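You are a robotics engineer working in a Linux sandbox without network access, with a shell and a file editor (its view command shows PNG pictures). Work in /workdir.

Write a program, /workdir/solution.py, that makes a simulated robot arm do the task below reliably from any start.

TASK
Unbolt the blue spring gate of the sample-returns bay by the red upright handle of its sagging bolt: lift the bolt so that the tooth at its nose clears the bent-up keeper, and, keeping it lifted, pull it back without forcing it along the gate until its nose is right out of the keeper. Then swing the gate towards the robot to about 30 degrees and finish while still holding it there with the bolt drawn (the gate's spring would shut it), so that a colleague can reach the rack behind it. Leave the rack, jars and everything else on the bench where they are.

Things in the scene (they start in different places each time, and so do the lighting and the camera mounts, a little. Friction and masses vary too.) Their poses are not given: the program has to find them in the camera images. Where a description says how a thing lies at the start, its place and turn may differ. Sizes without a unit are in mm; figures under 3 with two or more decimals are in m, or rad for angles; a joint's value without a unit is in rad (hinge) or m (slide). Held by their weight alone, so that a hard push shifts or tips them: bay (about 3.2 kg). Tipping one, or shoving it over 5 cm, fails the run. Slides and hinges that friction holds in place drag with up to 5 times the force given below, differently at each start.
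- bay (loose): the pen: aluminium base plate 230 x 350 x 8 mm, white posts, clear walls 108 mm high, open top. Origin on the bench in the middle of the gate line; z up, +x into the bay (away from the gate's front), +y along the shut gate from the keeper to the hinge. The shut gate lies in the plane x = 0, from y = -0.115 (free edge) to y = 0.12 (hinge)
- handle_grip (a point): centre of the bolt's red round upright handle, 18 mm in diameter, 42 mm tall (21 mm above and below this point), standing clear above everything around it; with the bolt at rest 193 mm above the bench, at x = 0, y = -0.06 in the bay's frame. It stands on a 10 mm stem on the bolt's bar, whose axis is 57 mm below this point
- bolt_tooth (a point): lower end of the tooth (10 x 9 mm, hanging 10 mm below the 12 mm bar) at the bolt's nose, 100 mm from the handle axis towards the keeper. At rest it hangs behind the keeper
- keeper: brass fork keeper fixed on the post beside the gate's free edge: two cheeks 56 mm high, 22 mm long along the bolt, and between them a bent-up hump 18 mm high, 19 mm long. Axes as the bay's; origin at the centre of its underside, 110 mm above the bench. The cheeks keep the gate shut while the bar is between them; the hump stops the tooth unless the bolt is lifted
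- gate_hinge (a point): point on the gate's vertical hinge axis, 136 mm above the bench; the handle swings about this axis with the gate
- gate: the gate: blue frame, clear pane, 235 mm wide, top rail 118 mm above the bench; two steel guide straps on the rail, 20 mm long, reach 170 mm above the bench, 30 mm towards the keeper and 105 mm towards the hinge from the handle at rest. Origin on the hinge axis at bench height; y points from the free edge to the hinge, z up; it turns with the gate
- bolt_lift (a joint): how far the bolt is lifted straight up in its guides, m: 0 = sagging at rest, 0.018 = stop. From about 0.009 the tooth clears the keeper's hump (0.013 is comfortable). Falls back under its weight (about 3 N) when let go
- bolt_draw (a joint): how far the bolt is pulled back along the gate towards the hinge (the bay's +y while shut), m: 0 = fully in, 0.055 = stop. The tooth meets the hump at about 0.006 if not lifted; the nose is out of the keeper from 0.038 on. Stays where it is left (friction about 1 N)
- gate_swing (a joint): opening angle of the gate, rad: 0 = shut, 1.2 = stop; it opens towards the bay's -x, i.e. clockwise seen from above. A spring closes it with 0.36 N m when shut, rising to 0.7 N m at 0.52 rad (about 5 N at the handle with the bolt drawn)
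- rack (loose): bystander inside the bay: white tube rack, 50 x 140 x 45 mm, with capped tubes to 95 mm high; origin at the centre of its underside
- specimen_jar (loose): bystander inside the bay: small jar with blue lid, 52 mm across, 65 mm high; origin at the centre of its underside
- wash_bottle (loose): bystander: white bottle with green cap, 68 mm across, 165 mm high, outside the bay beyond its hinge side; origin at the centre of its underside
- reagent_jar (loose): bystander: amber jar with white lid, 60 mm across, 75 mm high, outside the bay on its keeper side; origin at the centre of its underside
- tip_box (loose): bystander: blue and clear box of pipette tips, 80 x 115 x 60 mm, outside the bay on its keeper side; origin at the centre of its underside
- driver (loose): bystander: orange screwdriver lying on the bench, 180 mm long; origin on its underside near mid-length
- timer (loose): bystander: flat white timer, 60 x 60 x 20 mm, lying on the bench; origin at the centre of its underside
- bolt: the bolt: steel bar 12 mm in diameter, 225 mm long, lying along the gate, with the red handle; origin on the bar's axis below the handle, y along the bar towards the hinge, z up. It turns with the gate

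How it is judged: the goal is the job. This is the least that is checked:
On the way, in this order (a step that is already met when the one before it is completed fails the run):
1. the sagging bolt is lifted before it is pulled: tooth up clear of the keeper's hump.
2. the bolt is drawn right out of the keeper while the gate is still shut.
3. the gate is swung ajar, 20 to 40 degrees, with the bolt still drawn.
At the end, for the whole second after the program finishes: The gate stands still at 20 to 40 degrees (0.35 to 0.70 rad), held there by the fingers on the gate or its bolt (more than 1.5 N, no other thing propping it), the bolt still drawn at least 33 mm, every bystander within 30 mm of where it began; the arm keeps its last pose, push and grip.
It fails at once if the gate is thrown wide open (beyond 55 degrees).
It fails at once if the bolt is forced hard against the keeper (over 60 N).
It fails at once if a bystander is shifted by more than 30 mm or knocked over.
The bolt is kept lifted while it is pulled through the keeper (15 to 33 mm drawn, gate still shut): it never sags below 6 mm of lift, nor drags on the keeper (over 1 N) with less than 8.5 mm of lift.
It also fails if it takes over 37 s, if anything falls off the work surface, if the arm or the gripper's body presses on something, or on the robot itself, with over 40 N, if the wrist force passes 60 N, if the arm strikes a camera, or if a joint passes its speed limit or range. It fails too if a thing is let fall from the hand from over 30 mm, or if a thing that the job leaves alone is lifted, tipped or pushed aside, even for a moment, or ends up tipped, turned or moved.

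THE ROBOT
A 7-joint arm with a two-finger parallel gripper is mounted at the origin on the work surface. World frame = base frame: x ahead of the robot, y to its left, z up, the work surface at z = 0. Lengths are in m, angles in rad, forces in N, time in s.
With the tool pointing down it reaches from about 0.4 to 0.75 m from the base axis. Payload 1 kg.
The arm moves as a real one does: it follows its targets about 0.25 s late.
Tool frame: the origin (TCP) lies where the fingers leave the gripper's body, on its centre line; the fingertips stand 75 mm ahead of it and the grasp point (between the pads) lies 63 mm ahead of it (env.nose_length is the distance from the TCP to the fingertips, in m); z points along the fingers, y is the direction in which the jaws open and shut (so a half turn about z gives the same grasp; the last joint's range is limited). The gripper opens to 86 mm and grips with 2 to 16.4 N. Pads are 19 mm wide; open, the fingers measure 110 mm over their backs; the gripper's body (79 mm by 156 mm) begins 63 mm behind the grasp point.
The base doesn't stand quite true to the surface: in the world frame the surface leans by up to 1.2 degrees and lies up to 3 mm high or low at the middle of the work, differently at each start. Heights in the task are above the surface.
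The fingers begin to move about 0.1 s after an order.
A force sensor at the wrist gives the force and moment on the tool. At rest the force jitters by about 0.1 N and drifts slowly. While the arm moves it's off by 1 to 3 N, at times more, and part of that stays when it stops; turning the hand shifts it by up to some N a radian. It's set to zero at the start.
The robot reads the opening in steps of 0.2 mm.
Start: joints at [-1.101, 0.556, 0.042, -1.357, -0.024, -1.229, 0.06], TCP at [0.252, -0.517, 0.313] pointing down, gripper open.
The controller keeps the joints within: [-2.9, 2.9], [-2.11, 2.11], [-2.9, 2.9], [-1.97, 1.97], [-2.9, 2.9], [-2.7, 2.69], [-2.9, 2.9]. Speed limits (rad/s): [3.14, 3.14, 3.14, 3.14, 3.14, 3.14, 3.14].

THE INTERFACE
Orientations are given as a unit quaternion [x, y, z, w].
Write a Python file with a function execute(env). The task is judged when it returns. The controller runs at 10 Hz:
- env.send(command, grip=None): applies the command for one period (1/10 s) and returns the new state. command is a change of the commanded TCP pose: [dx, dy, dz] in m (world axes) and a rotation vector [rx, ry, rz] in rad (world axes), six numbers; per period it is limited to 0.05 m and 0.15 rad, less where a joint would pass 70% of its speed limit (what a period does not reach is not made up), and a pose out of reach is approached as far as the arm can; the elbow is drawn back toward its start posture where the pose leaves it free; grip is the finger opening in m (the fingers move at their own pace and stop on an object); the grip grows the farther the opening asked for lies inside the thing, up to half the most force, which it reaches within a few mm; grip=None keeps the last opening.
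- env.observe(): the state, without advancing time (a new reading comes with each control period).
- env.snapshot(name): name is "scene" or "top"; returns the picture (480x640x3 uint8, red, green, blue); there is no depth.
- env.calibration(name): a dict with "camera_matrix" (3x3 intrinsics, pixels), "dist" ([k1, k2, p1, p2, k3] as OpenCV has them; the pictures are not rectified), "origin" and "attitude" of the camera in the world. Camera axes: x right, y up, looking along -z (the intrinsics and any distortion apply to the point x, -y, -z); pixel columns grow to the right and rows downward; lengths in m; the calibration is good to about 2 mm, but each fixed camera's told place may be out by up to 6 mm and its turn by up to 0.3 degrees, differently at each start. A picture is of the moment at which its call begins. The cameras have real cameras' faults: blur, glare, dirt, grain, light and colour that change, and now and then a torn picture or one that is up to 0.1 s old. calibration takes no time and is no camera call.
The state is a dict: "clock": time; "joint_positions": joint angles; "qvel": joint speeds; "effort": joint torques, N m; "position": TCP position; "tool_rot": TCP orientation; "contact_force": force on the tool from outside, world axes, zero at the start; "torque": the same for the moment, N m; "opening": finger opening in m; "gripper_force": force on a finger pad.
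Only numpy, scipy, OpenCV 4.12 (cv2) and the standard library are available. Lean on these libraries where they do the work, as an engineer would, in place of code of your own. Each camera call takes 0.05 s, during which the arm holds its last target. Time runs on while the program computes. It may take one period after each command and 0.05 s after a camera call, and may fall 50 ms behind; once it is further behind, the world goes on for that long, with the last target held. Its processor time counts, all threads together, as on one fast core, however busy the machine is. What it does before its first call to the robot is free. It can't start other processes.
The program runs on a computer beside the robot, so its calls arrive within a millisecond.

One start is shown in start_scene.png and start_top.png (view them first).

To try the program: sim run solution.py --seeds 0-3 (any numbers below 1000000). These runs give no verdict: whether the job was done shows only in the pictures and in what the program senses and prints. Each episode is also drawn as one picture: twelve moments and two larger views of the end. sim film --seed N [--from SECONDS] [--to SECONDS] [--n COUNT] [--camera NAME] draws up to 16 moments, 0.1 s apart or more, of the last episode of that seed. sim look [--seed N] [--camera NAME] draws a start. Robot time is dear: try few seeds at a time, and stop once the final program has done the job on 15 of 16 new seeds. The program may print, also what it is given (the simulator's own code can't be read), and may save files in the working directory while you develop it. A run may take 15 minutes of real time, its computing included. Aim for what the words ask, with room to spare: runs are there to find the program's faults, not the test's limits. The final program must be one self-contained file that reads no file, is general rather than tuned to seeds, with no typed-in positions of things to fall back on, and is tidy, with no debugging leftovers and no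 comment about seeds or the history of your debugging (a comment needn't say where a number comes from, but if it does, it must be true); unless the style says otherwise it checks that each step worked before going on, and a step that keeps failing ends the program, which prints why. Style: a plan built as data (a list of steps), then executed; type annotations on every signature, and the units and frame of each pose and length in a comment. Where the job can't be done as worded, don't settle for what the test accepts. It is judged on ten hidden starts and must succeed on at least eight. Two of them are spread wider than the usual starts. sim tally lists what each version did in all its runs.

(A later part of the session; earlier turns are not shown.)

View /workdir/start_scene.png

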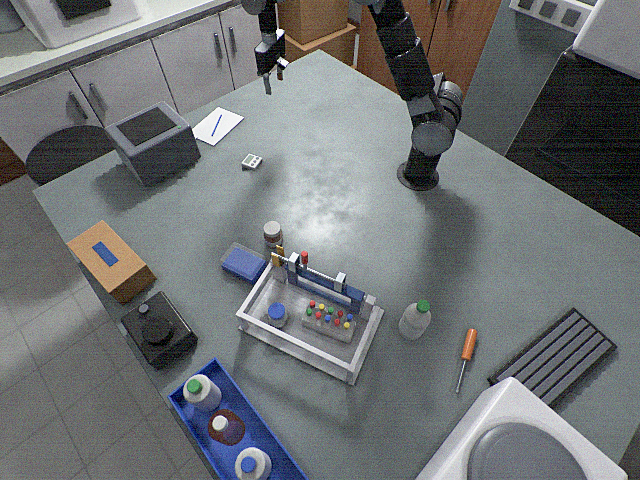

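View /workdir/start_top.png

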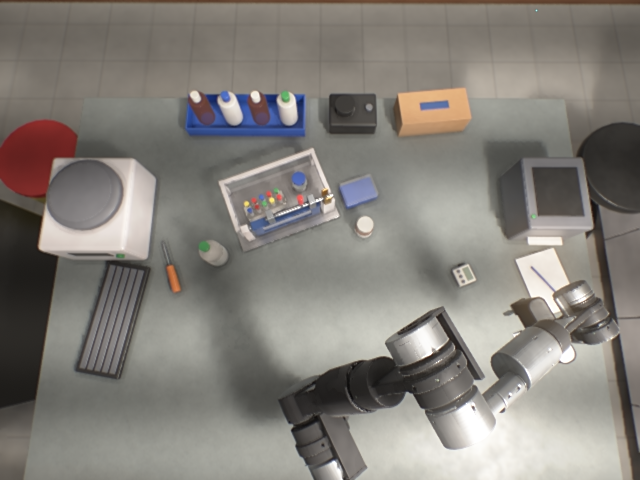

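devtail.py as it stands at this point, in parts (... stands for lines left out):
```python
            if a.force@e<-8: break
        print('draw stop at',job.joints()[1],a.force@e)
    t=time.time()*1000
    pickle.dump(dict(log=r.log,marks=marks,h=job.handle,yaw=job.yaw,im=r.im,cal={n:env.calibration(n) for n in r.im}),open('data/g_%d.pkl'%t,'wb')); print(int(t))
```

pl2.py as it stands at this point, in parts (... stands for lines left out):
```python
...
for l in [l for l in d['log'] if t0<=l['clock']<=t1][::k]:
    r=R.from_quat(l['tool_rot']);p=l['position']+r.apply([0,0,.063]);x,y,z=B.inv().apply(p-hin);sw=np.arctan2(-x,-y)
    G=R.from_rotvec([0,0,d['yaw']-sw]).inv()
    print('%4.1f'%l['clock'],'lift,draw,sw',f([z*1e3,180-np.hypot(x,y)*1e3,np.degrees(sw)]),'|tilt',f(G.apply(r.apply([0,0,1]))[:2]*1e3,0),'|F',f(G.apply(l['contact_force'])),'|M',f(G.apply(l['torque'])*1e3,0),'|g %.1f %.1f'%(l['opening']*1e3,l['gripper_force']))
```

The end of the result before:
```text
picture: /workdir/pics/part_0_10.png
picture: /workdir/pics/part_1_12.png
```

View /workdir/pics/part_0_10.png

View /workdir/pics/part_1_12.png

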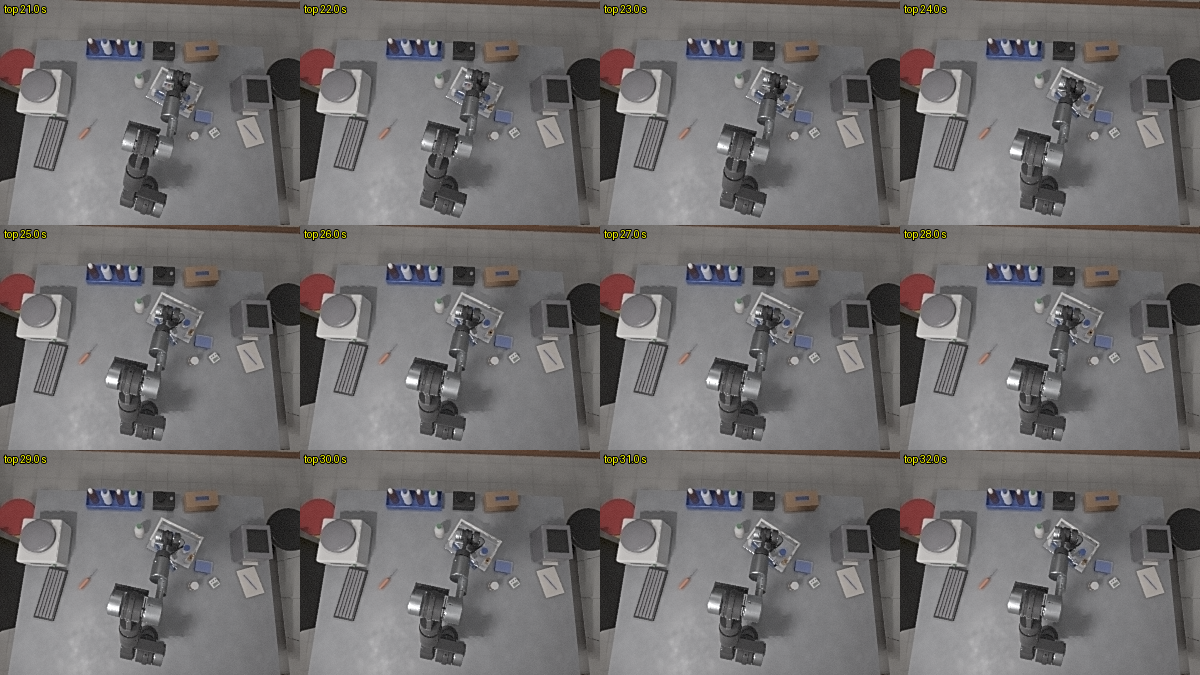

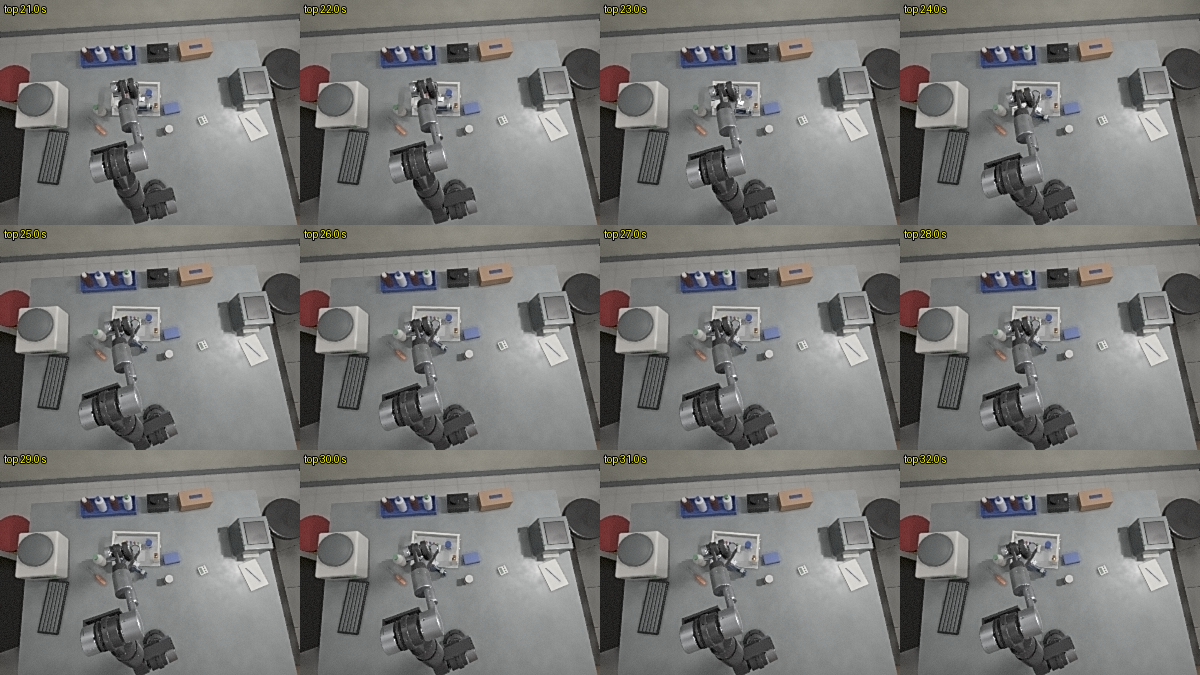

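```bash
cd /workdir; sim tally; cat > devtail.py <<'E'

import pickle,time
class Rec:
    def __init__(s,env): s.e=env; s.log=[]; s.im={'scene':[],'top':[]}
    def send(s,c,grip=None):
        st=s.e.send(c,grip=grip); s.log.append(dict(st,c=np.array(c),g=grip)); return st
    def observe(s): return s.e.observe()
    def calibration(s,n): return s.e.calibration(n)
    def snapshot(s,n): i=s.e.snapshot(n); s.im[n].append(i); return i
def execute(env):
    r=Rec(env); job=Job(Arm(r)); shots=[]; a=job.arm
    def shot(name): shots.append((name,{n:[env.snapshot(n) for _ in range(2)] for n in('scene','top')},job.joints()))
    def stop():
        sw=job.joints()[2]; d0=job.draw
        for i in range(30):
            job.steer_handle(d0+i*.0008,sw); e=about_z(job.yaw-sw).apply([0,1,0])
            if i>12: print('  %.1f %.1f'%(job.joints()[1]*1e3,a.force@e),end=';')
            if a.force@e<-5.5: break
        print(); shot('stop')
        for i in range(10): job.steer_handle(d0,sw)
    for step in PLAN:
        ok=run_step(job,step)
        if not ok: break
        if step.action in(grip_handle,draw_bolt,hold_gate): shot(step.name)
        if step.action is draw_bolt and PROBE(job): stop()
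    t=time.time()*1000
    pickle.dump(dict(log=r.log,shots=shots,h=job.handle,yaw=job.yaw,im=r.im,cal={n:env.calibration(n) for n in r.im}),open('data/g_%d.pkl'%t,'wb')); print(int(t))
def PROBE(job): return job.yaw>-.3
E
cat solution.py devtail.py > dev.py; sim run dev.py --seeds 10; sim run dev.py --seeds 12
cat > bayfit.py <<'E'
import pickle,sys,numpy as np,cv2
from solution import *
def mk(d,n,ims):
    c=d['cal'][n]; return View(np.mean(ims,0).astype('f4'),c['camera_matrix'],c['dist'],c['origin'],Rotation.from_quat(c['attitude']).as_matrix()*[1,-1,-1])
def fit(v,start):
    w=cv2.GaussianBlur(v.image.min(2),(0,0),.8);rim=rim_points()
    def c(p):
        i,o,u=v.sample(w,bay_to_world(rim,p));return -np.mean(np.tanh((o-i)/80)+np.tanh((o-u)/80))
    return minimize(c,start,method='Nelder-Mead',options=dict(initial_simplex=np.vstack([start,start+np.diag([.003,.003,.02])]),xatol=1e-5,fatol=1e-5)).x
rows=[]
for f in sys.argv[1:]:
    d=pickle.load(open(f,'rb'));v=mk(d,'scene',d['im']['scene']);s=find_bay(v);p0=fit(v,np.r_[s.handle[:2],s.yaw]);row=[]
    for name,im,j in d['shots']:
        v=mk(d,'scene',im['scene']);p=fit(v,p0);print(f[-8:],name,((p-p0)*[1e3,1e3,57.3]).round(1),(np.array(j)*[1e3,1e3,57.3]).round(1))
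        # picture rectified in the gate's plane
        Y,Z=np.meshgrid(np.arange(-60,260,.4)/1e3,np.arange(240,90,-.4)/1e3);P=np.stack([0*Y,-Y,Z],-1)
        P=(P.reshape(-1,3)@about_z(-j[2]).as_matrix().T+[0,.12,0]).reshape(P.shape)
        W=bay_to_world(P,np.r_[s.handle[:2]+p[:2]-p0[:2],p[2]])
        w=np.stack([v.sample(v.image[...,k],W) for k in range(3)],-1);w=(w*1.3).clip(0,255).astype('u1');w[::4,::50]=(255,0,255)
        cv2.putText(w,name,(5,20),0,.7,(255,255,0));row.append(w)
    rows.append(np.vstack(row+[0*w]*(4-len(row))))
cv2.imwrite('v.png',np.hstack(rows[:2])[...,::-1])
E
python3 bayfit.py $(ls data/g_* | tail -2)
```

View /workdir/v.png

```text
version 1, grab.py: 4 runs, on seeds 0-3; peak wrist force 2 N, highest fall 0 mm, largest shift of a thing to be left alone 0 mm
version 2, e1.py: 1 runs, on seeds 4; peak wrist force 1 N, highest fall 0 mm, largest shift of a thing to be left alone 0 mm
version 3, e2.py: 1 runs, on seeds 3; peak wrist force 18 N, highest fall 0 mm, largest shift of a thing to be left alone 0 mm
version 4, dev.py: 3 runs, on seeds 10-12; peak wrist force 14 N, highest fall 0 mm, largest shift of a thing to be left alone 52 mm
The program as it stands hasn't run.
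seed 10: ran (28.5 s, 0.1 s of it while the program computed)
  peaks (forces smoothed over 0.04 s; joint_speed as a share of its limit): {'wrist_N': 6.73, 'joint_speed': 0.35}
  printed:
     0.0 s  find the bay: handle at [ 0.578 -0.208  0.193], bay turned -24.3 deg, seen by 2 of 2 cameras
     4.1 s  hover over the handle: 0.6 mm from the target
     6.5 s  straddle the handle along the bolt: 1.8 mm from the target
     8.9 s  touch the handle along the bolt: the handle lies -1.7 mm from where it was seen
    12.3 s  turn the jaws across the gate: 0.8 mm from the target
    14.6 s  touch the handle across the gate: the handle lies +0.9 mm from where it was seen
    16.0 s  centre on the handle: 0.7 mm from the target
    16.8 s  grip the handle: 17.9 mm at 8.2 N
    18.5 s  lift the bolt: lift 14.0 mm, load 3.2 N
    21.9 s  draw the bolt: draw 46.1 mm, lift 13.3 to 15.1 mm, at most 6.7 N
    25.7 s  swing the gate: 29.8 deg, at most 6.8 N
    27.0 s  hold the gate: gate at 30.1 deg, draw 47.1 mm, spring pulls 3.6 N
    1799222182429
seed 10 drawn, picture: /workdir/pics/film_10_10.png
1 run
seed 12: ran (31.25 s, 0.05 s of it while the program computed)
  peaks (forces smoothed over 0.04 s; joint_speed as a share of its limit): {'wrist_N': 6.67, 'joint_speed': 0.35}
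  printed:
     0.0 s  find the bay: handle at [0.558 0.041 0.193], bay turned -5.7 deg, seen by 2 of 2 cameras
     4.2 s  hover over the handle: 0.6 mm from the target
     6.8 s  straddle the handle along the bolt: 0.5 mm from the target
     9.1 s  touch the handle along the bolt: the handle lies -0.7 mm from where it was seen
    12.4 s  turn the jaws across the gate: 0.6 mm from the target
    14.6 s  touch the handle across the gate: the handle lies -1.6 mm from where it was seen
    16.1 s  centre on the handle: 0.9 mm from the target
    16.9 s  grip the handle: 17.6 mm at 8.2 N
    18.6 s  lift the bolt: lift 14.1 mm, load 2.3 N
    21.9 s  draw the bolt: draw 47.2 mm, lift 13.4 to 15.4 mm, at most 4.0 N
      52.6 -5.6;
    28.4 s  swing the gate: 29.8 deg, at most 6.4 N
    29.8 s  hold the gate: gate at 30.3 deg, draw 46.5 mm, spring pulls 5.9 N
    1799222200746
seed 12 drawn, picture: /workdir/pics/film_11_12.png
1 run
2429.pkl grip the handle [-0.4  0.4 -0.2] [ 0.  0. -0.]
2429.pkl draw the bolt [ 1.4  8.1 -1.5] [13.6 46.1  0.4]
2429.pkl hold the gate [-2.   7.7 -1.3] [14.8 47.1 30.1]
0746.pkl grip the handle [ 0.6 -0.4  0.1] [ 0.  0. -0.]
0746.pkl draw the bolt [ 0.5 -0.3  0.1] [13.7 47.2  0.2]
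0746.pkl stop [0. 0. 0.] [13.7 52.6  0.4]
0746.pkl hold the gate [-0.8  1.9 -0.3] [14.2 46.5 30.3]
```

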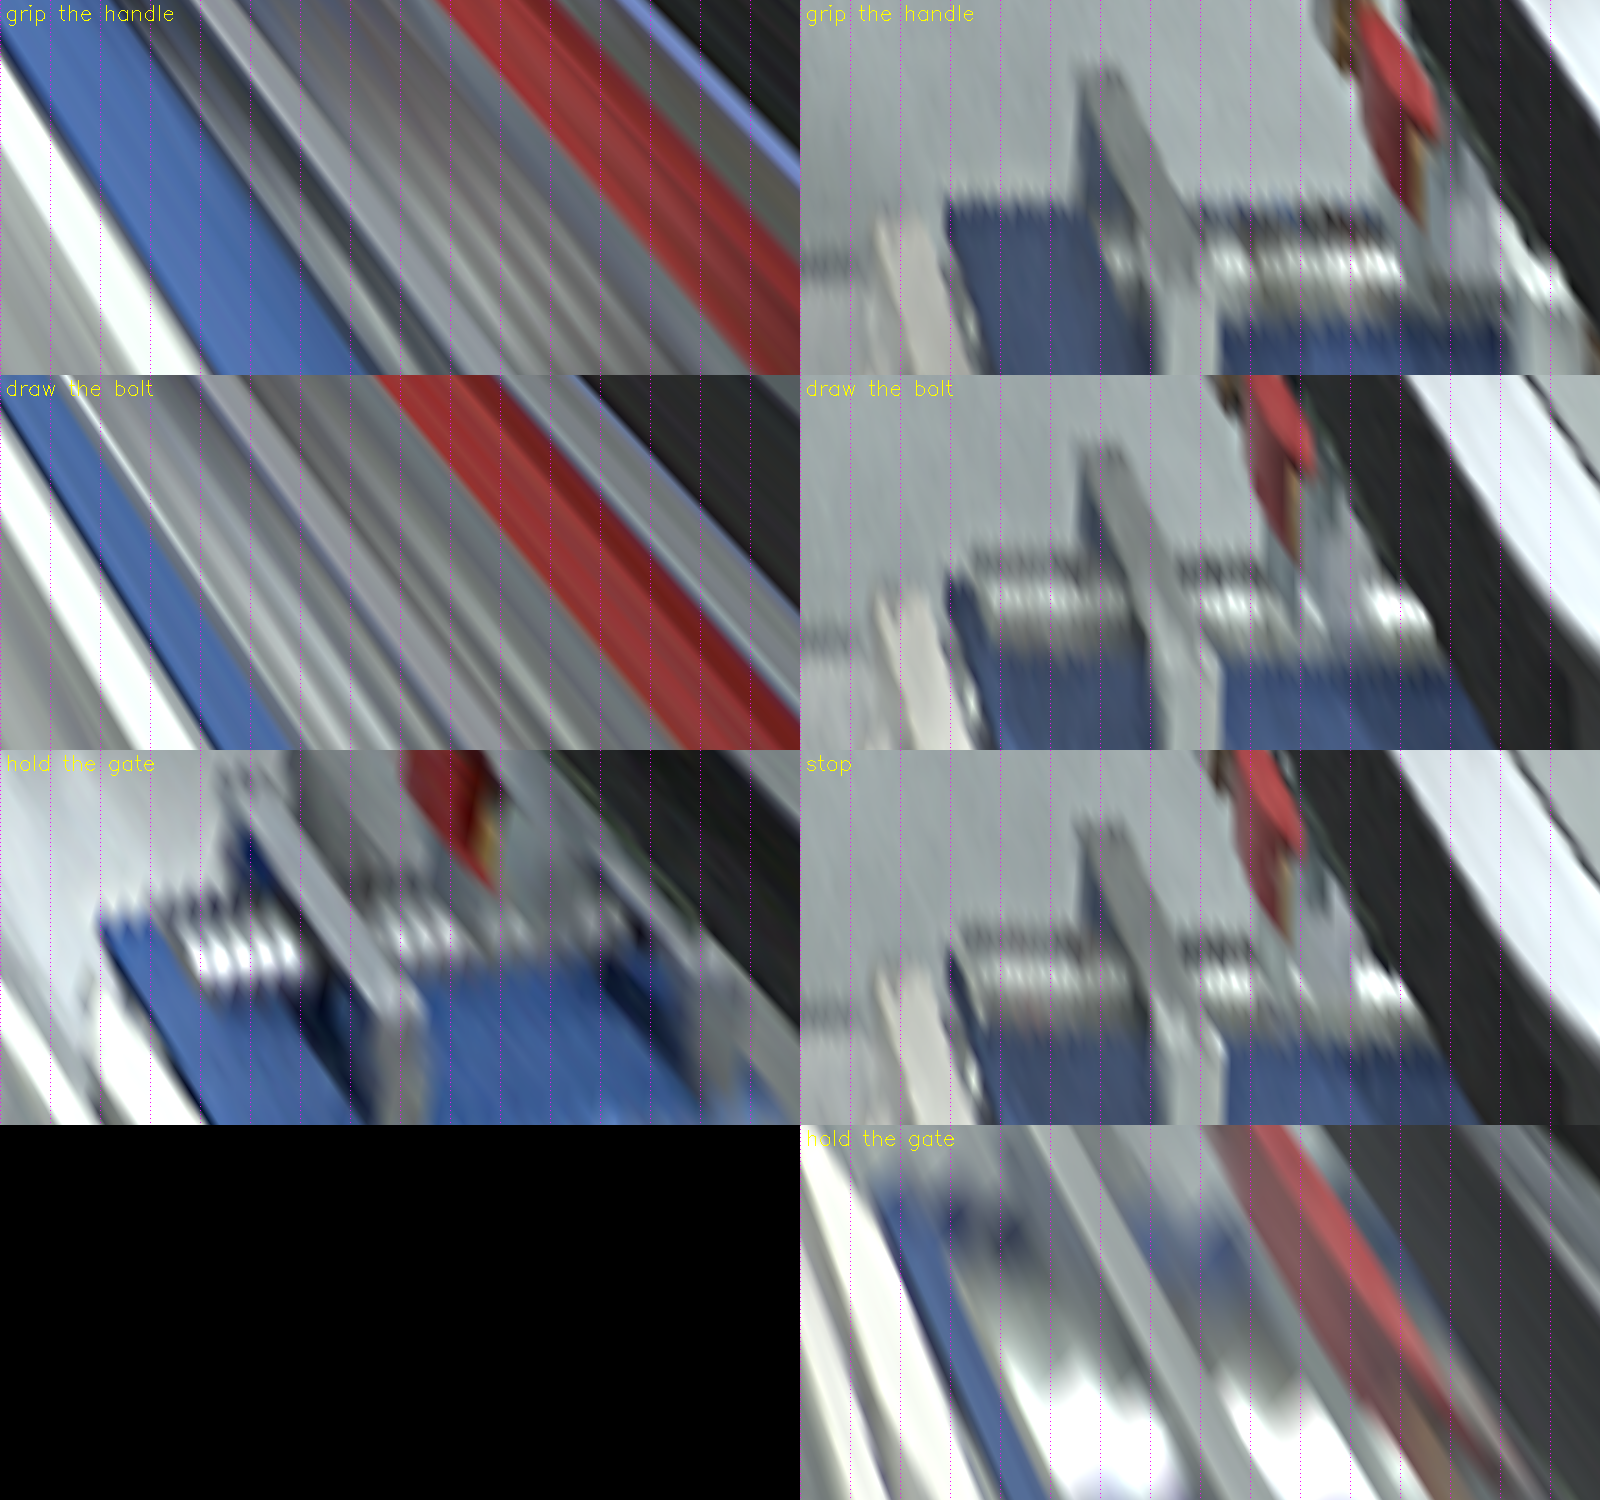

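```bash
cd /workdir; cat > patch.py <<'E'
import re
s=open('solution.py').read()
def between(a,b,new):
    global s
    i=s.index(a); j=s.index(b,i); s=s[:i]+new+s[j:]
def rep(a,b):
    global s
    assert s.count(a)==1,(a,s.count(a)); s=s.replace(a,b)

rep('''lift the bolt, draw it and swing the gate.
''','''lift the bolt, draw it and swing the gate. The bay can slide on the bench under little more force
than the bolt and the spring need, so the hand yields in the directions it is not driving, and
the bay is looked at again after each stroke.
''')
between('PERIOD = 0.1','class StepFailed','''SENSOR_LEVER = 0.19                           # m: wrist moment per sideways force at the pads
PERIOD = 0.1                                  # s
MAX_TURN_RATE = 1.3                           # rad/s, below the controller's limit

# Margins.
PROBE_OPENING = 0.076   # m between the fingers before and after a touch
TOUCH_FORCE = 0.3       # N on the pads that counts as a touch
FORCE_LIMIT = 15.0      # N at the wrist at which a move is given up
SAFE_LIFT = 0.0095      # m of bolt lift below which the bolt is not pulled on
MAX_BAY_SHIFT = 0.022   # m that the bay may slide before the job is given up
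LAST_MOMENT = 35.5      # s on the clock at which waiting and retrying end


''')
between('@dataclass\nclass Sighting','def take_view','''@dataclass
class Sighting:
    """The bay as one camera sees it."""
    camera: str
    handle: Array  # m, world frame: centre of the red handle
    pose: Array    # the bay pose (see bay_to_world) at which the rim fits
    score: float   # share of the white rim that was seen, 0 to 1


''')
rep('''    """One camera's picture and calibration."""
    image: Array   # rows x columns x RGB
    matrix: Array  # intrinsics, pixels
    dist: Array    # OpenCV distortion coefficients
    origin: Array  # m, world frame
    axes: Array    # OpenCV camera axes (x right, y down, z ahead) as columns, world frame
''','''    """One camera's picture and calibration."""
    camera: str
    image: Array      # rows x columns x RGB
    whiteness: Array  # rows x columns: the darkest channel, smoothed
    matrix: Array     # intrinsics, pixels
    dist: Array       # OpenCV distortion coefficients
    origin: Array     # m, world frame
    axes: Array       # OpenCV camera axes (x right, y down, z ahead) as columns, world frame
''')
between('def take_view','def rim_points','''def take_view(env: Any, camera: str) -> View:
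    """The median of three pictures, which suppresses grain and torn frames."""
    a, b, c = (env.snapshot(camera) for _ in range(3))
    image = np.clip(c, np.minimum(a, b), np.maximum(a, b)).astype(np.float32)
    whiteness = cv2.GaussianBlur(np.minimum.reduce(cv2.split(image)), (0, 0), 0.8)
    cal = env.calibration(camera)
    axes = Rotation.from_quat(cal["attitude"]).as_matrix() * [1.0, -1.0, -1.0]
    return View(camera, image, whiteness, np.asarray(cal["camera_matrix"], float),
                np.asarray(cal["dist"], float), np.asarray(cal["origin"], float), axes)


def bay_to_world(points: Array, pose: Array) -> Array:
    """Points (..., 3) from the bay frame to the world frame (m).

    A bay pose is the resting handle's x and y (m, world frame) and the bay's yaw (rad).
    """
    return (points - HANDLE) @ about_z(pose[2]).as_matrix().T + [pose[0], pose[1], HANDLE[2]]


''')
rep('''    return np.array(lines)

''','''    return np.array(lines)


RIM = rim_points()


def rim_seen(view: View, rims: Array) -> Array:
    """The share of each rim (..., 3, n, 3; m, world frame) that is whiter than both its flanks."""
    inside, on, outside = np.moveaxis(view.sample(view.whiteness, rims), -2, 0)
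    return np.clip((on - np.maximum(inside, outside)) / 15.0, 0.0, 1.0).mean(axis=-1)


def fit_rim(view: View, start: Array) -> tuple[Array, float]:
    """Refine a bay pose (see bay_to_world) on the white rim; also return the share of it seen."""
    def misfit(pose: Array) -> float:
        inside, on, outside = view.sample(view.whiteness, bay_to_world(RIM, pose))
        return -float(np.mean(np.tanh((on - inside) / 80.0) + np.tanh((on - outside) / 80.0)))

    simplex = np.vstack([start, start + np.diag([0.003, 0.003, 0.02])])
    best = minimize(misfit, start, method="Nelder-Mead",
                    options={"initial_simplex": simplex, "xatol": 1e-4, "fatol": 1e-3}).x
    return best, float(rim_seen(view, bay_to_world(RIM, best)))

''')
between('    whiteness = cv2.GaussianBlur(view.image','# ---------------------------------------------------------------- moving','''    yaws = np.radians(np.arange(-90.0, 90.0, 1.5))  # the gate faces the robot
    turned_rims = np.array([bay_to_world(RIM, np.array([0.0, 0.0, yaw])) for yaw in yaws])
    guesses = []
    for pixel in red_patches(view.image):
        handle = view.on_plane(pixel, HANDLE[2])
        if 0.3 < np.hypot(handle[0], handle[1]) < 0.85:  # m from the base axis: about in reach
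            seen = rim_seen(view, turned_rims + [handle[0], handle[1], 0.0])
            guesses.append((seen.max(), handle, yaws[seen.argmax()]))

    blueness = view.image[..., 2] - view.image[..., 0]
    gate = np.array([(0.0, y, GATE_RAIL_Z) for y in np.linspace(0.07, 0.11, 5)])  # m, bay frame
    sightings = []
    for _, handle, yaw in sorted(guesses, key=itemgetter(0), reverse=True)[:3]:
        pose, score = fit_rim(view, np.array([handle[0], handle[1], yaw]))
        gate_is_blue = view.sample(blueness, bay_to_world(gate, pose)).mean() > 12.0
        rim_agrees = np.linalg.norm(pose[:2] - handle[:2]) < 0.012  # m
        if score > 0.5 and gate_is_blue and rim_agrees:
            sightings.append(Sighting(view.camera, handle, pose, score))
    return max(sightings, key=attrgetter("score"), default=None)


def find_bay_again(view: View, last: Array) -> tuple[Array, float]:
    """Search for the rim around its last pose (see bay_to_world); return as fit_rim does."""
    shifts = np.linspace(-0.025, 0.025, 11)  # m, world frame
    grid = np.array([(x, y, 0.0) for x in shifts for y in shifts])
    turns = np.radians([-3.0, 0.0, 3.0])
    rims = np.array([bay_to_world(RIM, last + turn * UP) for turn in turns])
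    seen = rim_seen(view, rims[:, None] + grid[None, :, None, None])
    turn_index, shift_index = np.unravel_index(seen.argmax(), seen.shape)
    starts = (last, last + grid[shift_index] + turns[turn_index] * UP)
    return max((fit_rim(view, start) for start in starts), key=itemgetter(1))


''')
rep('''        self.force_zero = np.zeros(3)  # N, world frame
''','''        self.force_zero = np.zeros(3)   # N, world frame
        self.moment_zero = np.zeros(3)  # N m, world frame
''')
between('        """The force on the tool since','    def send','''        """The force on the fingers since the last tare; N, world frame.

        Its level part is worked out from the moment, which wanders less than the force reading.
        """
        level = np.cross(UP, self.state["torque"] - self.moment_zero) / SENSOR_LEVER
        return level + (self.state["contact_force"] - self.force_zero) * UP

    def tare(self) -> None:
        """Take the present force and moment as zero."""
        self.force_zero = np.array(self.state["contact_force"])
        self.moment_zero = np.array(self.state["torque"])

''')
rep('load = float(np.linalg.norm(self.force))','load = float(np.linalg.norm(self.state["contact_force"] - self.force_zero))')
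between('    def settle','def ease','''    def settle(self, tolerance: float, patience: float) -> float:
        """Wait up to patience (s) to be still within tolerance (m) of the target; return the gap (m)."""
        trail = [self.point]
        for _ in range(round(patience / PERIOD)):
            self.hold()
            trail.append(self.point)
            if is_still(trail, 0.3) and np.linalg.norm(self.point - self.target) < tolerance:
                break
        return float(np.linalg.norm(self.point - self.target))


def is_still(trail: list[Array], duration: float) -> bool:
    """Whether a trail of points (m, one per period) kept within 0.6 mm for the last duration (s)."""
    count = round(duration / PERIOD) + 1
    return len(trail) >= count and np.ptp(trail[-count:], axis=0).max() < 0.0006


''')
between('@dataclass\nclass Job','def place_hand','''@dataclass(frozen=True)
class Servo:
    """How the hand holding the handle behaves along the gate's axes (across, along the bolt, up).

    Each period it aims at: where it is + gain * (goal - where it is) + give * (force felt - force).
    A gain of 1 without give is plain position control; a gain of 0 is force control.
    """
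    gain: tuple[float, float, float]
    give: tuple[float, float, float]   # m/N
    force: tuple[float, float, float]  # N on the hand


# Bolt held up, gate leant lightly on its stop. The height's gain above 1 counters joint stiction.
LIFTED = Servo(gain=(0.1, 1.0, 1.5), give=(0.0004, 0.0, 0.0), force=(-0.5, 0.0, 0.0))
# Bolt pressed lightly down, which helps the bay hold on to the bench; gate on its stop or swinging.
SEATED = Servo(gain=(0.1, 0.4, 0.0), give=(0.0004, 0.0003, 0.0003), force=(-0.5, 0.0, 4.0))
SWINGING = Servo(gain=(1.0, 0.4, 0.0), give=(0.0, 0.0003, 0.0003), force=(0.0, 0.0, 4.0))


@dataclass
class Job:
    """The robot and what is known so far."""
    arm: Arm
    handle: Array = field(init=False)       # m, world frame: where the handle is gripped, bolt at rest
    yaw: float = field(init=False)          # rad: turn of the bay frame about the world's z
    sighting: Sighting = field(init=False)  # first sight of the bay by the camera that follows it
    moved: Array = field(init=False)        # change of the bay's pose since then: m, m (world), rad

    def to_world(self, offset: Array | tuple[float, float, float]) -> Array:
        """An offset from the resting handle (m, bay axes) as a point in the world frame (m)."""
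        return self.handle + about_z(self.yaw).apply(offset)

    def joints(self) -> tuple[float, float, float]:
        """Bolt lift (m), bolt draw (m) and gate swing (rad), from where the hand has the handle."""
        x, y, z = about_z(-self.yaw).apply(self.arm.point - self.to_world(HINGE - HANDLE))
        return float(z), float(HINGE[1] - HANDLE[1] - np.hypot(x, y)), float(np.arctan2(-x, -y))

    def gate_force(self) -> Array:
        """The force on the hand; N, gate axes (across towards shut, along the bolt, up)."""
        return about_z(self.joints()[2] - self.yaw).apply(self.arm.force)

    def check_grip(self) -> None:
        """Fail unless the fingers are pressing on something as thick as the handle."""
        opening, squeeze = self.arm.state["opening"], self.arm.state["gripper_force"]
        if abs(opening - HANDLE_DIAMETER) > 0.002 or squeeze < 4.0:
            raise StepFailed(f"the handle is not in the grip ({opening * 1e3:.1f} mm, {squeeze:.1f} N)")

    def steer(self, servo: Servo, lift: float, draw: float, swing: float) -> None:
        """For one period, take the handle towards a lift (m), draw (m) and gate swing (rad)."""
        hinge = HINGE - HANDLE
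        lift_now, draw_now, swing_now = self.joints()
        radius = hinge[1] - draw_now
        error = np.array([(swing_now - swing) * radius, draw - draw_now, lift - lift_now])
        across, along, up = servo.gain * error + servo.give * (self.gate_force() - servo.force)
        when_shut = np.array([0.0, draw_now + along, lift_now + up])
        offset = hinge + about_z(across / radius - swing_now).apply(when_shut - hinge)
        self.arm.send(self.to_world(offset), self.yaw + np.pi / 2 - swing)
        self.arm.check_force()
        self.check_grip()

    def follow_bay(self) -> None:
        """Look whether the bay has slid, and move the bay frame with it."""
        first = self.sighting.pose
        pose, score = find_bay_again(take_view(self.arm.env, self.sighting.camera), first + self.moved)
        if score < 0.3:
            raise StepFailed("the bay's rim can no longer be seen")
        change = pose - first - self.moved
        self.handle = self.handle + [change[0], change[1], 0.0]
        self.yaw += float(change[2])
        self.moved = pose - first
        if self.bay_shift() > MAX_BAY_SHIFT:
            raise StepFailed(f"the bay has slid {self.bay_shift() * 1e3:.0f} mm on the bench")

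    def bay_shift(self) -> float:
        """How far (m) the bay had slid when last looked at."""
        return float(np.linalg.norm(self.moved[:2]))


def locate_bay(job: Job) -> str:
    """Find the handle and the bay's turn with both cameras, or with the one that can see them."""
    found = [find_bay(take_view(job.arm.env, camera)) for camera in ("scene", "top")]
    sightings = [sighting for sighting in found if sighting is not None]
    if not sightings:
        raise StepFailed("neither camera shows the red handle with the bay around it")
    best = max(sightings, key=attrgetter("score"))
    agreeing = [other for other in sightings
                if np.all(np.abs(other.pose - best.pose) < [0.035, 0.035, 0.06])]  # m, m, rad
    job.handle = np.mean([sighting.handle for sighting in agreeing], axis=0)
    job.yaw = float(np.mean([sighting.pose[2] for sighting in agreeing]))
    job.sighting = agreeing[0]  # the scene camera if possible: the arm hides less from it
    job.moved = np.zeros(3)
    return (f"handle at {job.handle.round(3)}, bay turned {np.degrees(job.yaw):.1f} deg, "
            f"seen by {len(agreeing)} of 2 cameras")


''')
rep('''    free_moment = np.array(arm.state["torque"])
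''','''    arm.tare()
''')
rep('''    # The moment at the wrist tells which of the two fingers is being pushed outwards.
    side = np.sign(np.cross(UP, arm.state["torque"] - free_moment) @ direction)
''','''    side = np.sign(arm.force @ direction)  # the finger that touches is pushed outwards
''')
between('def lift_bolt','# ---------------------------------------------------------------- the plan','''def lift_bolt(job: Job, lift: float, duration: float) -> str:
    """Raise the bolt to lift (m, bay z) in duration (s) and wait until it is really up."""
    start = job.joints()[0]
    for share in ease(duration):
        job.steer(LIFTED, start + share * (lift - start), 0.0, 0.0)
    periods_up = 0
    for _ in range(25):
        job.steer(LIFTED, lift, 0.0, 0.0)
        periods_up = periods_up + 1 if abs(job.joints()[0] - lift) < 0.002 else 0  # m
        if periods_up == 3:
            return f"lift {job.joints()[0] * 1e3:.1f} mm, load {-job.arm.force[2]:.1f} N"
    raise StepFailed(f"the bolt is at {job.joints()[0] * 1e3:.1f} mm of lift")


def draw_bolt(job: Job, lift: float, draw: float, stroke: float, duration: float) -> str:
    """Pull the bolt back to draw (m, bay y) at lift (m, bay z), pausing if it sags.

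    It goes in strokes of up to stroke (m) and duration (s), with a look at the bay after each.
    """
    lifts, pulls = [job.joints()[0]], [0.0]
    for _ in range(5):
        start = job.joints()[1]
        length = min(stroke, draw - start)
        for share in np.append(ease(duration), np.ones(4)):
            for _ in range(10):
                if job.joints()[0] >= SAFE_LIFT:
                    break
                job.steer(LIFTED, lift, job.joints()[1], 0.0)
            else:
                raise StepFailed("the bolt does not stay lifted")
            job.steer(LIFTED, lift, start + share * length, 0.0)
            lifts.append(job.joints()[0])
            pulls.append(-job.gate_force()[1])
        job.follow_bay()
        if job.joints()[1] > draw - 0.0035:  # m
            return (f"draw {job.joints()[1] * 1e3:.1f} mm, lift {min(lifts) * 1e3:.1f} to "
                    f"{max(lifts) * 1e3:.1f} mm, pull {max(pulls):.1f} N, "
                    f"bay slid {job.bay_shift() * 1e3:.1f} mm")
    raise StepFailed(f"the bolt came back only {job.joints()[1] * 1e3:.0f} mm")


def seat_bolt(job: Job, draw: float, duration: float) -> str:
    """Lower the bolt, drawn by draw (m), nearly all the way in duration (s), then feel it down."""
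    start = job.joints()[0]
    for share in ease(duration):
        job.steer(LOWERING, start + share * (0.003 - start), draw, 0.0)  # to 0.003 m of lift
    for _ in range(20):
        job.steer(SEATED, 0.0, draw, 0.0)
        if job.arm.force[2] > 0.5:  # N: the guides carry the bolt's weight again
            break
    lift = job.joints()[0]
    if lift > 0.005:  # m
        raise StepFailed(f"the bolt stays at {lift * 1e3:.1f} mm of lift")
    return f"lift {lift * 1e3:.1f} mm"


def swing_gate(job: Job, draw: float, swing: float, speed: float) -> str:
    """Take the handle, drawn by draw (m), round the hinge to swing (rad) at a mean speed (rad/s)."""
    start = job.joints()[2]
    loads = []
    for share in np.append(ease(max(0.6, abs(swing - start) / speed)), np.ones(4)):
        job.steer(SWINGING, 0.0, draw, start + share * (swing - start))
        loads.append(np.linalg.norm(job.arm.force))
    job.follow_bay()
    angle = job.joints()[2]
    report = (f"gate at {np.degrees(angle):.1f} deg, load {max(loads):.1f} N, "
              f"bay slid {job.bay_shift() * 1e3:.1f} mm")
    if abs(angle - swing) > 0.09:  # rad
        raise StepFailed(report)
    return report


def hold_gate(job: Job, draw: float, swings: tuple[float, float], least_draw: float) -> str:
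    """Come to rest at draw (m); confirm the gate's angle (rad), the draw (m) and the spring's pull."""
    arm = job.arm
    goal = job.joints()[2]
    trail = [arm.point]
    for _ in range(35):
        job.steer(SWINGING, 0.0, draw, goal)
        trail.append(arm.point)
        if is_still(trail, 1.0) or arm.state["clock"] > LAST_MOMENT:
            break
    _, drawn, swing = job.joints()
    pull = job.gate_force()[0]
    report = f"gate at {np.degrees(swing):.1f} deg, draw {drawn * 1e3:.1f} mm, spring pulls {pull:.1f} N"
    if not (swings[0] < swing < swings[1] and drawn > least_draw and pull > 1.5):
        raise StepFailed(report)
    return report


''')
rep('''# Bolt pressed lightly down''','''# The same, with the hand yielding along the bolt and upwards while the bolt goes down.
LOWERING = Servo(gain=(0.1, 0.4, 1.0), give=(0.0004, 0.0003, 0.0003), force=(-0.5, 0.0, -3.0))
# Bolt pressed lightly down''')
between('    Step("lift the bolt"','def run_step','''    Step("lift the bolt", lift_bolt, dict(lift=LIFT, duration=1.0)),
    Step("draw the bolt", draw_bolt, dict(lift=LIFT, draw=DRAW, stroke=0.026, duration=1.2)),
    Step("let the drawn bolt down", seat_bolt, dict(draw=DRAW, duration=0.7)),
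    Step("swing the gate", swing_gate, dict(draw=DRAW, swing=SWING, speed=0.18)),
    Step("hold the gate", hold_gate, dict(draw=DRAW, swings=(0.40, 0.65), least_draw=0.039)),
]


''')
rep('''# Offsets are of the grasp''','''LIFT = 0.0135             # m, bay z: midway between clearing the hump and the stop
DRAW = 0.047              # m, bay y: midway between leaving the keeper and the stop
SWING = np.radians(30.0)  # rad

# Offsets are of the grasp''')
open('solution.py','w').write(s)
E
python3 patch.py; cat > devtail.py <<'E'

import pickle,time
class Rec:
    def __init__(s,env): s.e=env; s.log=[]; s.im={'scene':[],'top':[]}
    def send(s,c,grip=None):
        st=s.e.send(c,grip=grip); s.log.append(dict(st,c=np.array(c),g=grip)); return st
    def observe(s): return s.e.observe()
    def calibration(s,n): return s.e.calibration(n)
    def snapshot(s,n): i=s.e.snapshot(n); s.im[n].append(i); return i
def execute(env):
    r=Rec(env); job=Job(Arm(r)); a=job.arm
    for step in PLAN:
        ok=run_step(job,step)
        if not ok: break
    t=time.time()*1000
    for i in range(10): a.hold()
    pickle.dump(dict(log=r.log,h=job.handle,yaw=job.yaw,f0=a.force_zero,m0=a.moment_zero,im=r.im,cal={n:env.calibration(n) for n in r.im}),open('data/g_%d.pkl'%t,'wb')); print(int(t))
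E
sed -i "s/G.apply(l\['contact_force'\])/G.apply(l['contact_force']-d['f0'])/; s/f(G.apply(l\['torque'\])\*1e3,0)/f(G.apply(np.cross([0,0,1],l['torque']-d['m0']))[:2]\/.19)/" pl2.py
cat solution.py devtail.py > dev.py; sim run dev.py --seeds 10;  python3 pl2.py $(ls data/g_* | tail -1) 16 37 1; sim tally
```

```text
seed 10: ran (27.4 s, 0.1 s of it while the program computed)
  peaks (forces smoothed over 0.04 s; joint_speed as a share of its limit): {'wrist_N': 5.88, 'joint_speed': 0.35}
  printed:
     0.0 s  find the bay: handle at [ 0.578 -0.208  0.193], bay turned -24.3 deg, seen by 2 of 2 cameras
     4.1 s  hover over the handle: 0.6 mm from the target
     6.5 s  straddle the handle along the bolt: 1.8 mm from the target
     8.9 s  touch the handle along the bolt: the handle lies -1.7 mm from where it was seen
    12.3 s  turn the jaws across the gate: 0.8 mm from the target
    14.6 s  touch the handle across the gate: the handle lies +0.9 mm from where it was seen
    16.0 s  centre on the handle: 0.7 mm from the target
    16.8 s  grip the handle: 17.9 mm at 8.2 N
    18.1 s  lift the bolt: lift 14.6 mm, load 3.3 N
    draw the bolt: attempt 1 failed: the bay has slid 27 mm on the bench
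    draw the bolt: attempt 2 failed: the bay has slid 33 mm on the bench
    1799222384459
seed 10 drawn, picture: /workdir/pics/film_12_10.png
1 run
16.0 lift,draw,sw   -0.2  -32.1   -2.5 |tilt     -0     -0 |F    0.0    0.0    0.0 |M    0.0    0.0 |g 76.0 0.0
16.1 lift,draw,sw   -0.2  -32.1   -2.4 |tilt     -0     -0 |F    0.1   -0.0   -0.1 |M   -0.1   -0.0 |g 76.0 0.0
16.2 lift,draw,sw   -0.2  -32.2   -2.4 |tilt     -0     -0 |F   -0.0    0.0   -0.2 |M    0.0    0.0 |g 64.7 0.0
16.3 lift,draw,sw   -0.1  -32.2   -2.3 |tilt     -0     -0 |F   -0.1    0.1   -0.3 |M    0.0   -0.1 |g 47.5 0.0
16.4 lift,draw,sw   -0.1  -32.2   -2.3 |tilt     -0     -0 |F   -0.1    0.2   -0.2 |M   -0.0    0.1 |g 30.7 0.0
16.5 lift,draw,sw   -0.1  -32.2   -2.3 |tilt     -0     -0 |F    0.1    0.3   -0.2 |M    0.1   -0.0 |g 23.1 0.0
16.6 lift,draw,sw    0.0  -32.2   -2.3 |tilt      0     -0 |F    0.6    0.3   -0.6 |M    0.5    0.1 |g 19.5 0.3
16.7 lift,draw,sw   -0.0  -32.2   -2.5 |tilt      2      0 |F    2.1    0.4   -1.6 |M    1.8    0.0 |g 17.9 8.2
16.8 lift,draw,sw    0.0  -32.2   -2.4 |tilt      2      0 |F    1.7    0.4   -1.8 |M    1.3   -0.0 |g 17.9 8.2
16.9 lift,draw,sw    0.0  -32.1   -2.5 |tilt      2      0 |F    1.7   -0.1   -3.0 |M    1.3   -0.3 |g 17.9 8.2
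17.0 lift,draw,sw    0.7  -32.2   -2.5 |tilt      2      0 |F    1.7   -0.0   -3.1 |M    1.3   -0.2 |g 17.9 8.2
17.1 lift,draw,sw    1.4  -32.1   -2.5 |tilt      1      0 |F    1.3    0.1   -2.9 |M    1.1   -0.2 |g 17.9 8.2
17.2 lift,draw,sw    2.3  -32.2   -2.5 |tilt      0      0 |F    1.0    0.2   -2.8 |M    1.2   -0.1 |g 17.9 8.2
17.3 lift,draw,sw    3.3  -32.2   -2.5 |tilt     -1      0 |F    0.7    0.3   -3.1 |M    1.2    0.0 |g 17.9 8.2
17.4 lift,draw,sw    4.5  -32.2   -2.5 |tilt     -2     -0 |F    1.5    0.0   -2.5 |M    1.4    0.0 |g 17.6 8.2
17.5 lift,draw,sw    5.8  -32.1   -2.5 |tilt     -4     -0 |F    1.4    0.6   -3.4 |M    1.4    0.2 |g 17.6 8.2
17.6 lift,draw,sw    7.4  -32.2   -2.5 |tilt     -5     -0 |F    1.6    0.0   -4.5 |M    1.8    0.2 |g 17.6 8.2
17.7 lift,draw,sw   11.0  -32.2   -2.5 |tilt     -3     -0 |F    0.4   -0.3   -3.0 |M    1.3    0.2 |g 17.6 8.2
17.8 lift,draw,sw   13.5  -32.2   -2.5 |tilt     -2     -0 |F    1.1    0.7   -3.1 |M    1.0    0.2 |g 17.9 8.2
17.9 lift,draw,sw   14.6  -32.2   -2.6 |tilt     -1     -0 |F    1.1    0.6   -3.2 |M    0.8    0.2 |g 17.9 8.2
18.0 lift,draw,sw   14.6  -32.2   -2.6 |tilt     -1      0 |F    1.1    0.6   -3.1 |M    1.0    0.2 |g 17.9 8.2
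18.1 lift,draw,sw   14.6  -32.2   -2.5 |tilt     -1      0 |F    1.2    0.6   -3.3 |M    1.1    0.4 |g 17.9 8.2
18.2 lift,draw,sw   14.6  -32.2   -2.6 |tilt     -1      0 |F    0.9    0.5   -3.2 |M    0.6    0.4 |g 17.9 8.2
18.3 lift,draw,sw   14.6  -32.2   -2.6 |tilt     -0     -0 |F    0.4    0.5   -3.0 |M    0.1    0.3 |g 17.9 8.2
18.4 lift,draw,sw   14.6  -32.2   -2.6 |tilt      0     -1 |F    0.2    0.0   -3.0 |M    0.0   -0.3 |g 17.9 8.2
18.5 lift,draw,sw   14.7  -32.1   -2.6 |tilt      1     -2 |F    0.3   -1.4   -3.5 |M    0.0   -1.3 |g 17.9 8.2
18.6 lift,draw,sw   14.8  -32.1   -2.6 |tilt      2     -5 |F    0.2   -3.1   -3.8 |M    0.2   -3.1 |g 17.9 8.2
18.7 lift,draw,sw   15.0  -31.7   -2.6 |tilt      2     -7 |F    0.7   -4.9   -3.7 |M    0.5   -4.7 |g 17.9 8.2
18.8 lift,draw,sw   15.0  -27.9   -2.5 |tilt      3     -5 |F    1.0   -5.0   -4.0 |M    0.7   -4.5 |g 17.9 8.2
18.9 lift,draw,sw   15.0  -24.0   -2.3 |tilt      2     -4 |F    0.1   -4.5   -2.4 |M    0.7   -4.4 |g 17.9 8.2
19.0 lift,draw,sw   14.8  -20.6   -2.0 |tilt      1     -3 |F    0.7   -4.6   -3.0 |M    0.5   -4.5 |g 17.9 8.2
19.1 lift,draw,sw   14.4  -16.7   -1.9 |tilt      1     -2 |F   -0.6   -4.6   -2.5 |M   -0.1   -4.4 |g 17.9 8.2
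19.2 lift,draw,sw   13.7  -13.6   -1.8 |tilt     -0     -2 |F   -0.4   -4.8   -3.2 |M    0.1   -4.5 |g 17.9 8.2
19.3 lift,draw,sw   13.7  -11.0   -1.8 |tilt      0     -2 |F   -0.2   -4.4   -2.3 |M    0.4   -4.6 |g 17.9 8.2
19.4 lift,draw,sw   13.7   -9.1   -1.7 |tilt      1     -1 |F    0.6   -4.6   -2.5 |M    0.4   -4.3 |g 17.9 8.2
19.5 lift,draw,sw   13.7   -8.0   -1.7 |tilt      1     -1 |F    0.7   -4.7   -2.8 |M    0.4   -4.4 |g 17.9 8.2
19.6 lift,draw,sw   13.7   -7.5   -1.7 |tilt      1     -1 |F    0.3   -4.7   -3.0 |M    0.2   -4.4 |g 17.9 8.2
19.7 lift,draw,sw   13.7   -7.1   -1.7 |tilt      1     -0 |F    0.2   -4.4   -2.9 |M    0.0   -4.4 |g 17.9 8.2
19.9 lift,draw,sw   13.8   -6.6   -1.7 |tilt      1      0 |F    0.4   -5.2   -2.9 |M    0.4   -4.6 |g 17.9 8.2
20.1 lift,draw,sw   13.9   -5.9   -1.6 |tilt      0      1 |F    0.4   -5.3   -3.3 |M    0.4   -4.7 |g 17.9 8.2
20.1 lift,draw,sw   13.9   -4.0   -1.6 |tilt      0      2 |F    0.1   -4.2   -2.9 |M    0.3   -4.8 |g 17.9 8.2
20.2 lift,draw,sw   13.6   -3.2   -1.6 |tilt      0      2 |F    0.6   -4.5   -2.2 |M    0.6   -4.8 |g 17.9 8.2
20.4 lift,draw,sw   13.6   -2.7   -1.5 |tilt     -0      1 |F    0.8   -4.7   -3.2 |M    0.5   -4.9 |g 17.9 8.2
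20.4 lift,draw,sw   13.6   -0.6   -1.4 |tilt     -1      0 |F    0.2   -5.6   -2.1 |M    0.1   -4.7 |g 17.9 8.2
20.6 lift,draw,sw   13.6    2.2   -1.3 |tilt     -1      1 |F   -0.2   -5.1   -1.7 |M   -0.1   -4.7 |g 17.9 8.2
20.6 lift,draw,sw   13.6    5.0   -1.2 |tilt     -1      1 |F    0.2   -5.2   -3.3 |M   -0.1   -4.6 |g 17.9 8.2
20.8 lift,draw,sw   13.6    7.9   -1.1 |tilt     -1      1 |F    0.6   -4.7   -4.1 |M    0.1   -4.5 |g 17.9 8.2
20.9 lift,draw,sw   13.7   10.8   -1.0 |tilt     -0      1 |F    0.7   -5.0   -3.5 |M    0.2   -4.6 |g 17.9 8.2
20.9 lift,draw,sw   13.8   13.3   -0.9 |tilt     -0      1 |F    0.7   -4.7   -3.3 |M    0.2   -4.4 |g 17.9 8.2
21.1 lift,draw,sw   13.8   15.5   -0.9 |tilt      0      1 |F    0.6   -4.1   -2.8 |M    0.4   -4.6 |g 17.9 8.2
21.1 lift,draw,sw   13.9   16.9   -0.8 |tilt      0      1 |F    0.6   -4.3   -3.1 |M    0.7   -4.5 |g 17.9 8.2
21.2 lift,draw,sw   13.8   17.7   -0.8 |tilt      0      1 |F    0.8   -4.9   -2.8 |M    0.7   -4.4 |g 17.9 8.2
21.4 lift,draw,sw   13.8   17.9   -0.8 |tilt      0      1 |F    0.8   -4.7   -2.8 |M    0.7   -4.3 |g 17.9 8.2
21.4 lift,draw,sw   13.8   17.9   -0.8 |tilt      0      0 |F    0.7   -4.5   -2.9 |M    0.6   -4.3 |g 17.9 8.2
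21.7 lift,draw,sw   13.9   18.0   -0.8 |tilt      0     -0 |F    0.6   -4.6   -3.1 |M    0.5   -4.5 |g 17.9 8.2
21.8 lift,draw,sw   13.8   18.4   -0.8 |tilt     -0     -1 |F    0.5   -4.7   -3.3 |M    0.5   -4.6 |g 17.9 8.2
21.9 lift,draw,sw   13.6   19.7   -0.8 |tilt      0     -1 |F    0.7   -4.8   -2.6 |M    0.4   -4.4 |g 17.9 8.2
22.0 lift,draw,sw   13.6   19.9   -0.8 |tilt      0     -1 |F    0.4   -4.7   -2.9 |M    0.3   -4.4 |g 17.9 8.2
22.1 lift,draw,sw   13.6   20.3   -0.7 |tilt     -0     -1 |F    0.4   -4.8   -2.9 |M    0.3   -4.4 |g 17.9 8.2
22.2 lift,draw,sw   13.6   21.5   -0.6 |tilt     -1     -1 |F    0.6   -4.4   -3.2 |M    0.1   -4.3 |g 17.9 8.2
22.3 lift,draw,sw   13.7   23.2   -0.6 |tilt     -1     -0 |F    0.1   -4.4   -2.4 |M   -0.0   -4.2 |g 17.9 8.2
22.4 lift,draw,sw   13.7   24.6   -0.5 |tilt     -1     -0 |F   -0.7   -4.1   -3.1 |M   -0.1   -4.5 |g 17.9 8.2
22.5 lift,draw,sw   13.7   26.0   -0.5 |tilt     -1     -1 |F    0.3   -4.6   -2.8 |M   -0.1   -4.6 |g 17.9 8.2
22.6 lift,draw,sw   13.8   27.6   -0.4 |tilt     -0     -0 |F   -0.2   -4.6   -3.0 |M   -0.0   -4.6 |g 17.9 8.2
22.7 lift,draw,sw   13.8   29.1   -0.4 |tilt     -0     -0 |F    0.2   -4.7   -3.3 |M   -0.0   -4.4 |g 17.9 8.2
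22.8 lift,draw,sw   13.8   30.2   -0.3 |tilt      0     -0 |F    0.2   -4.7   -3.1 |M    0.2   -4.5 |g 17.9 8.2
22.9 lift,draw,sw   13.9   31.1   -0.3 |tilt      0     -0 |F   -0.1   -4.8   -3.0 |M    0.2   -4.5 |g 17.9 8.2
23.0 lift,draw,sw   13.9   31.5   -0.3 |tilt      0     -0 |F   -0.0   -4.6   -2.9 |M    0.4   -4.4 |g 17.9 8.2
23.1 lift,draw,sw   13.9   31.6   -0.3 |tilt      0     -0 |F    0.0   -4.8   -2.9 |M    0.3   -4.4 |g 17.9 8.2
23.2 lift,draw,sw   13.9   31.7   -0.3 |tilt      0     -0 |F    0.0   -4.7   -2.9 |M    0.4   -4.5 |g 17.9 8.2
23.4 lift,draw,sw   13.9   32.7   -0.3 |tilt      0      0 |F    0.0   -4.7   -2.4 |M    0.3   -4.2 |g 17.9 8.2
23.6 lift,draw,sw   13.7   32.7   -0.3 |tilt      0     -0 |F    0.4   -5.1   -2.3 |M    0.3   -4.6 |g 17.9 8.2
23.6 lift,draw,sw   13.6   33.5   -0.3 |tilt      0     -0 |F    0.5   -4.9   -2.4 |M    0.4   -4.6 |g 17.9 8.2
23.8 lift,draw,sw   13.6   34.1   -0.3 |tilt      0      0 |F    0.5   -4.2   -2.5 |M    0.3   -4.6 |g 17.9 8.2
23.9 lift,draw,sw   13.6   34.9   -0.2 |tilt      0      1 |F    0.2   -3.9   -2.7 |M    0.3   -4.3 |g 17.9 8.2
23.9 lift,draw,sw   13.6   35.4   -0.2 |tilt     -0      1 |F    0.3   -3.9   -3.1 |M    0.4   -4.1 |g 17.9 8.2
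24.1 lift,draw,sw   13.6   35.4   -0.2 |tilt     -0      0 |F    0.5   -4.5   -2.9 |M    0.4   -4.3 |g 17.9 8.2
24.1 lift,draw,sw   13.7   35.7   -0.2 |tilt     -0     -0 |F    0.3   -4.5   -2.9 |M    0.2   -4.6 |g 17.9 8.2
24.2 lift,draw,sw   13.7   36.8   -0.1 |tilt     -1     -0 |F    0.2   -4.3   -2.7 |M    0.1   -4.4 |g 17.9 8.2
24.4 lift,draw,sw   13.7   37.9   -0.1 |tilt     -1      0 |F    0.3   -4.6   -2.6 |M   -0.1   -4.2 |g 17.9 8.2
24.4 lift,draw,sw   13.7   38.5   -0.0 |tilt     -1     -0 |F   -0.0   -4.4   -2.6 |M   -0.0   -4.5 |g 17.9 8.2
24.6 lift,draw,sw   13.8   38.9   -0.0 |tilt     -0     -0 |F    0.2   -4.7   -2.9 |M    0.1   -4.6 |g 17.9 8.2
24.6 lift,draw,sw   13.8   39.5    0.0 |tilt     -0     -0 |F    0.3   -4.4   -2.6 |M    0.2   -4.4 |g 17.9 8.2
24.8 lift,draw,sw   13.8   39.8    0.0 |tilt     -0     -0 |F    0.2   -4.4   -2.7 |M    0.1   -4.4 |g 17.9 8.2
24.9 lift,draw,sw   13.8   39.8    0.0 |tilt     -0     -0 |F    0.0   -4.4   -2.6 |M    0.1   -4.5 |g 17.9 8.2
24.9 lift,draw,sw   13.8   39.8    0.0 |tilt     -0     -0 |F    0.0   -4.5   -2.5 |M    0.1   -4.5 |g 17.9 8.2
25.2 lift,draw,sw   13.8   40.0    0.0 |tilt     -0     -1 |F   -0.4   -4.8   -2.7 |M   -0.0   -4.6 |g 17.9 8.2
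25.3 lift,draw,sw   13.8   40.4    0.0 |tilt      0     -0 |F    0.2   -4.6   -2.8 |M    0.1   -4.6 |g 17.9 8.2
25.4 lift,draw,sw   13.8   40.6    0.0 |tilt      0     -0 |F    0.1   -4.7   -2.6 |M    0.0   -4.5 |g 17.9 8.2
25.5 lift,draw,sw   13.8   40.7    0.0 |tilt      0     -0 |F    0.2   -4.8   -2.2 |M   -0.0   -4.6 |g 17.9 8.2
25.6 lift,draw,sw   13.8   40.9    0.0 |tilt      0     -0 |F    0.4   -4.7   -2.6 |M   -0.0   -4.4 |g 17.9 8.2
25.7 lift,draw,sw   13.8   41.0    0.0 |tilt      0      0 |F    0.0   -4.7   -2.5 |M    0.0   -4.5 |g 17.9 8.2
25.8 lift,draw,sw   13.8   41.1    0.0 |tilt      0      0 |F    0.2   -4.8   -2.4 |M    0.0   -4.5 |g 17.9 8.2
25.9 lift,draw,sw   13.8   41.1    0.0 |tilt      0      0 |F    0.2   -4.7   -2.6 |M    0.1   -4.5 |g 17.9 8.2
26.0 lift,draw,sw   13.8   41.2    0.0 |tilt      0      0 |F    0.2   -4.6   -2.5 |M   -0.0   -4.5 |g 17.9 8.2
26.1 lift,draw,sw   13.8   41.2    0.0 |tilt      0      0 |F    0.2   -4.6   -2.6 |M    0.0   -4.4 |g 17.9 8.2
version 1, grab.py: 4 runs, on seeds 0-3; peak wrist force 2 N, highest fall 0 mm, largest shift of a thing to be left alone 0 mm
version 2, e1.py: 1 runs, on seeds 4; peak wrist force 1 N, highest fall 0 mm, largest shift of a thing to be left alone 0 mm
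version 3, e2.py: 1 runs, on seeds 3; peak wrist force 18 N, highest fall 0 mm, largest shift of a thing to be left alone 0 mm
version 4, dev.py: 3 runs, on seeds 10-12; peak wrist force 14 N, highest fall 0 mm, largest shift of a thing to be left alone 52 mm
version 5, dev.py: 2 runs, on seeds 10,12; peak wrist force 7 N, highest fall 0 mm, largest shift of a thing to be left alone 8 mm
version 6, dev.py: 1 runs, on seeds 10; peak wrist force 6 N, highest fall 0 mm, largest shift of a thing to be left alone 27 mm
The program as it stands hasn't run.
```

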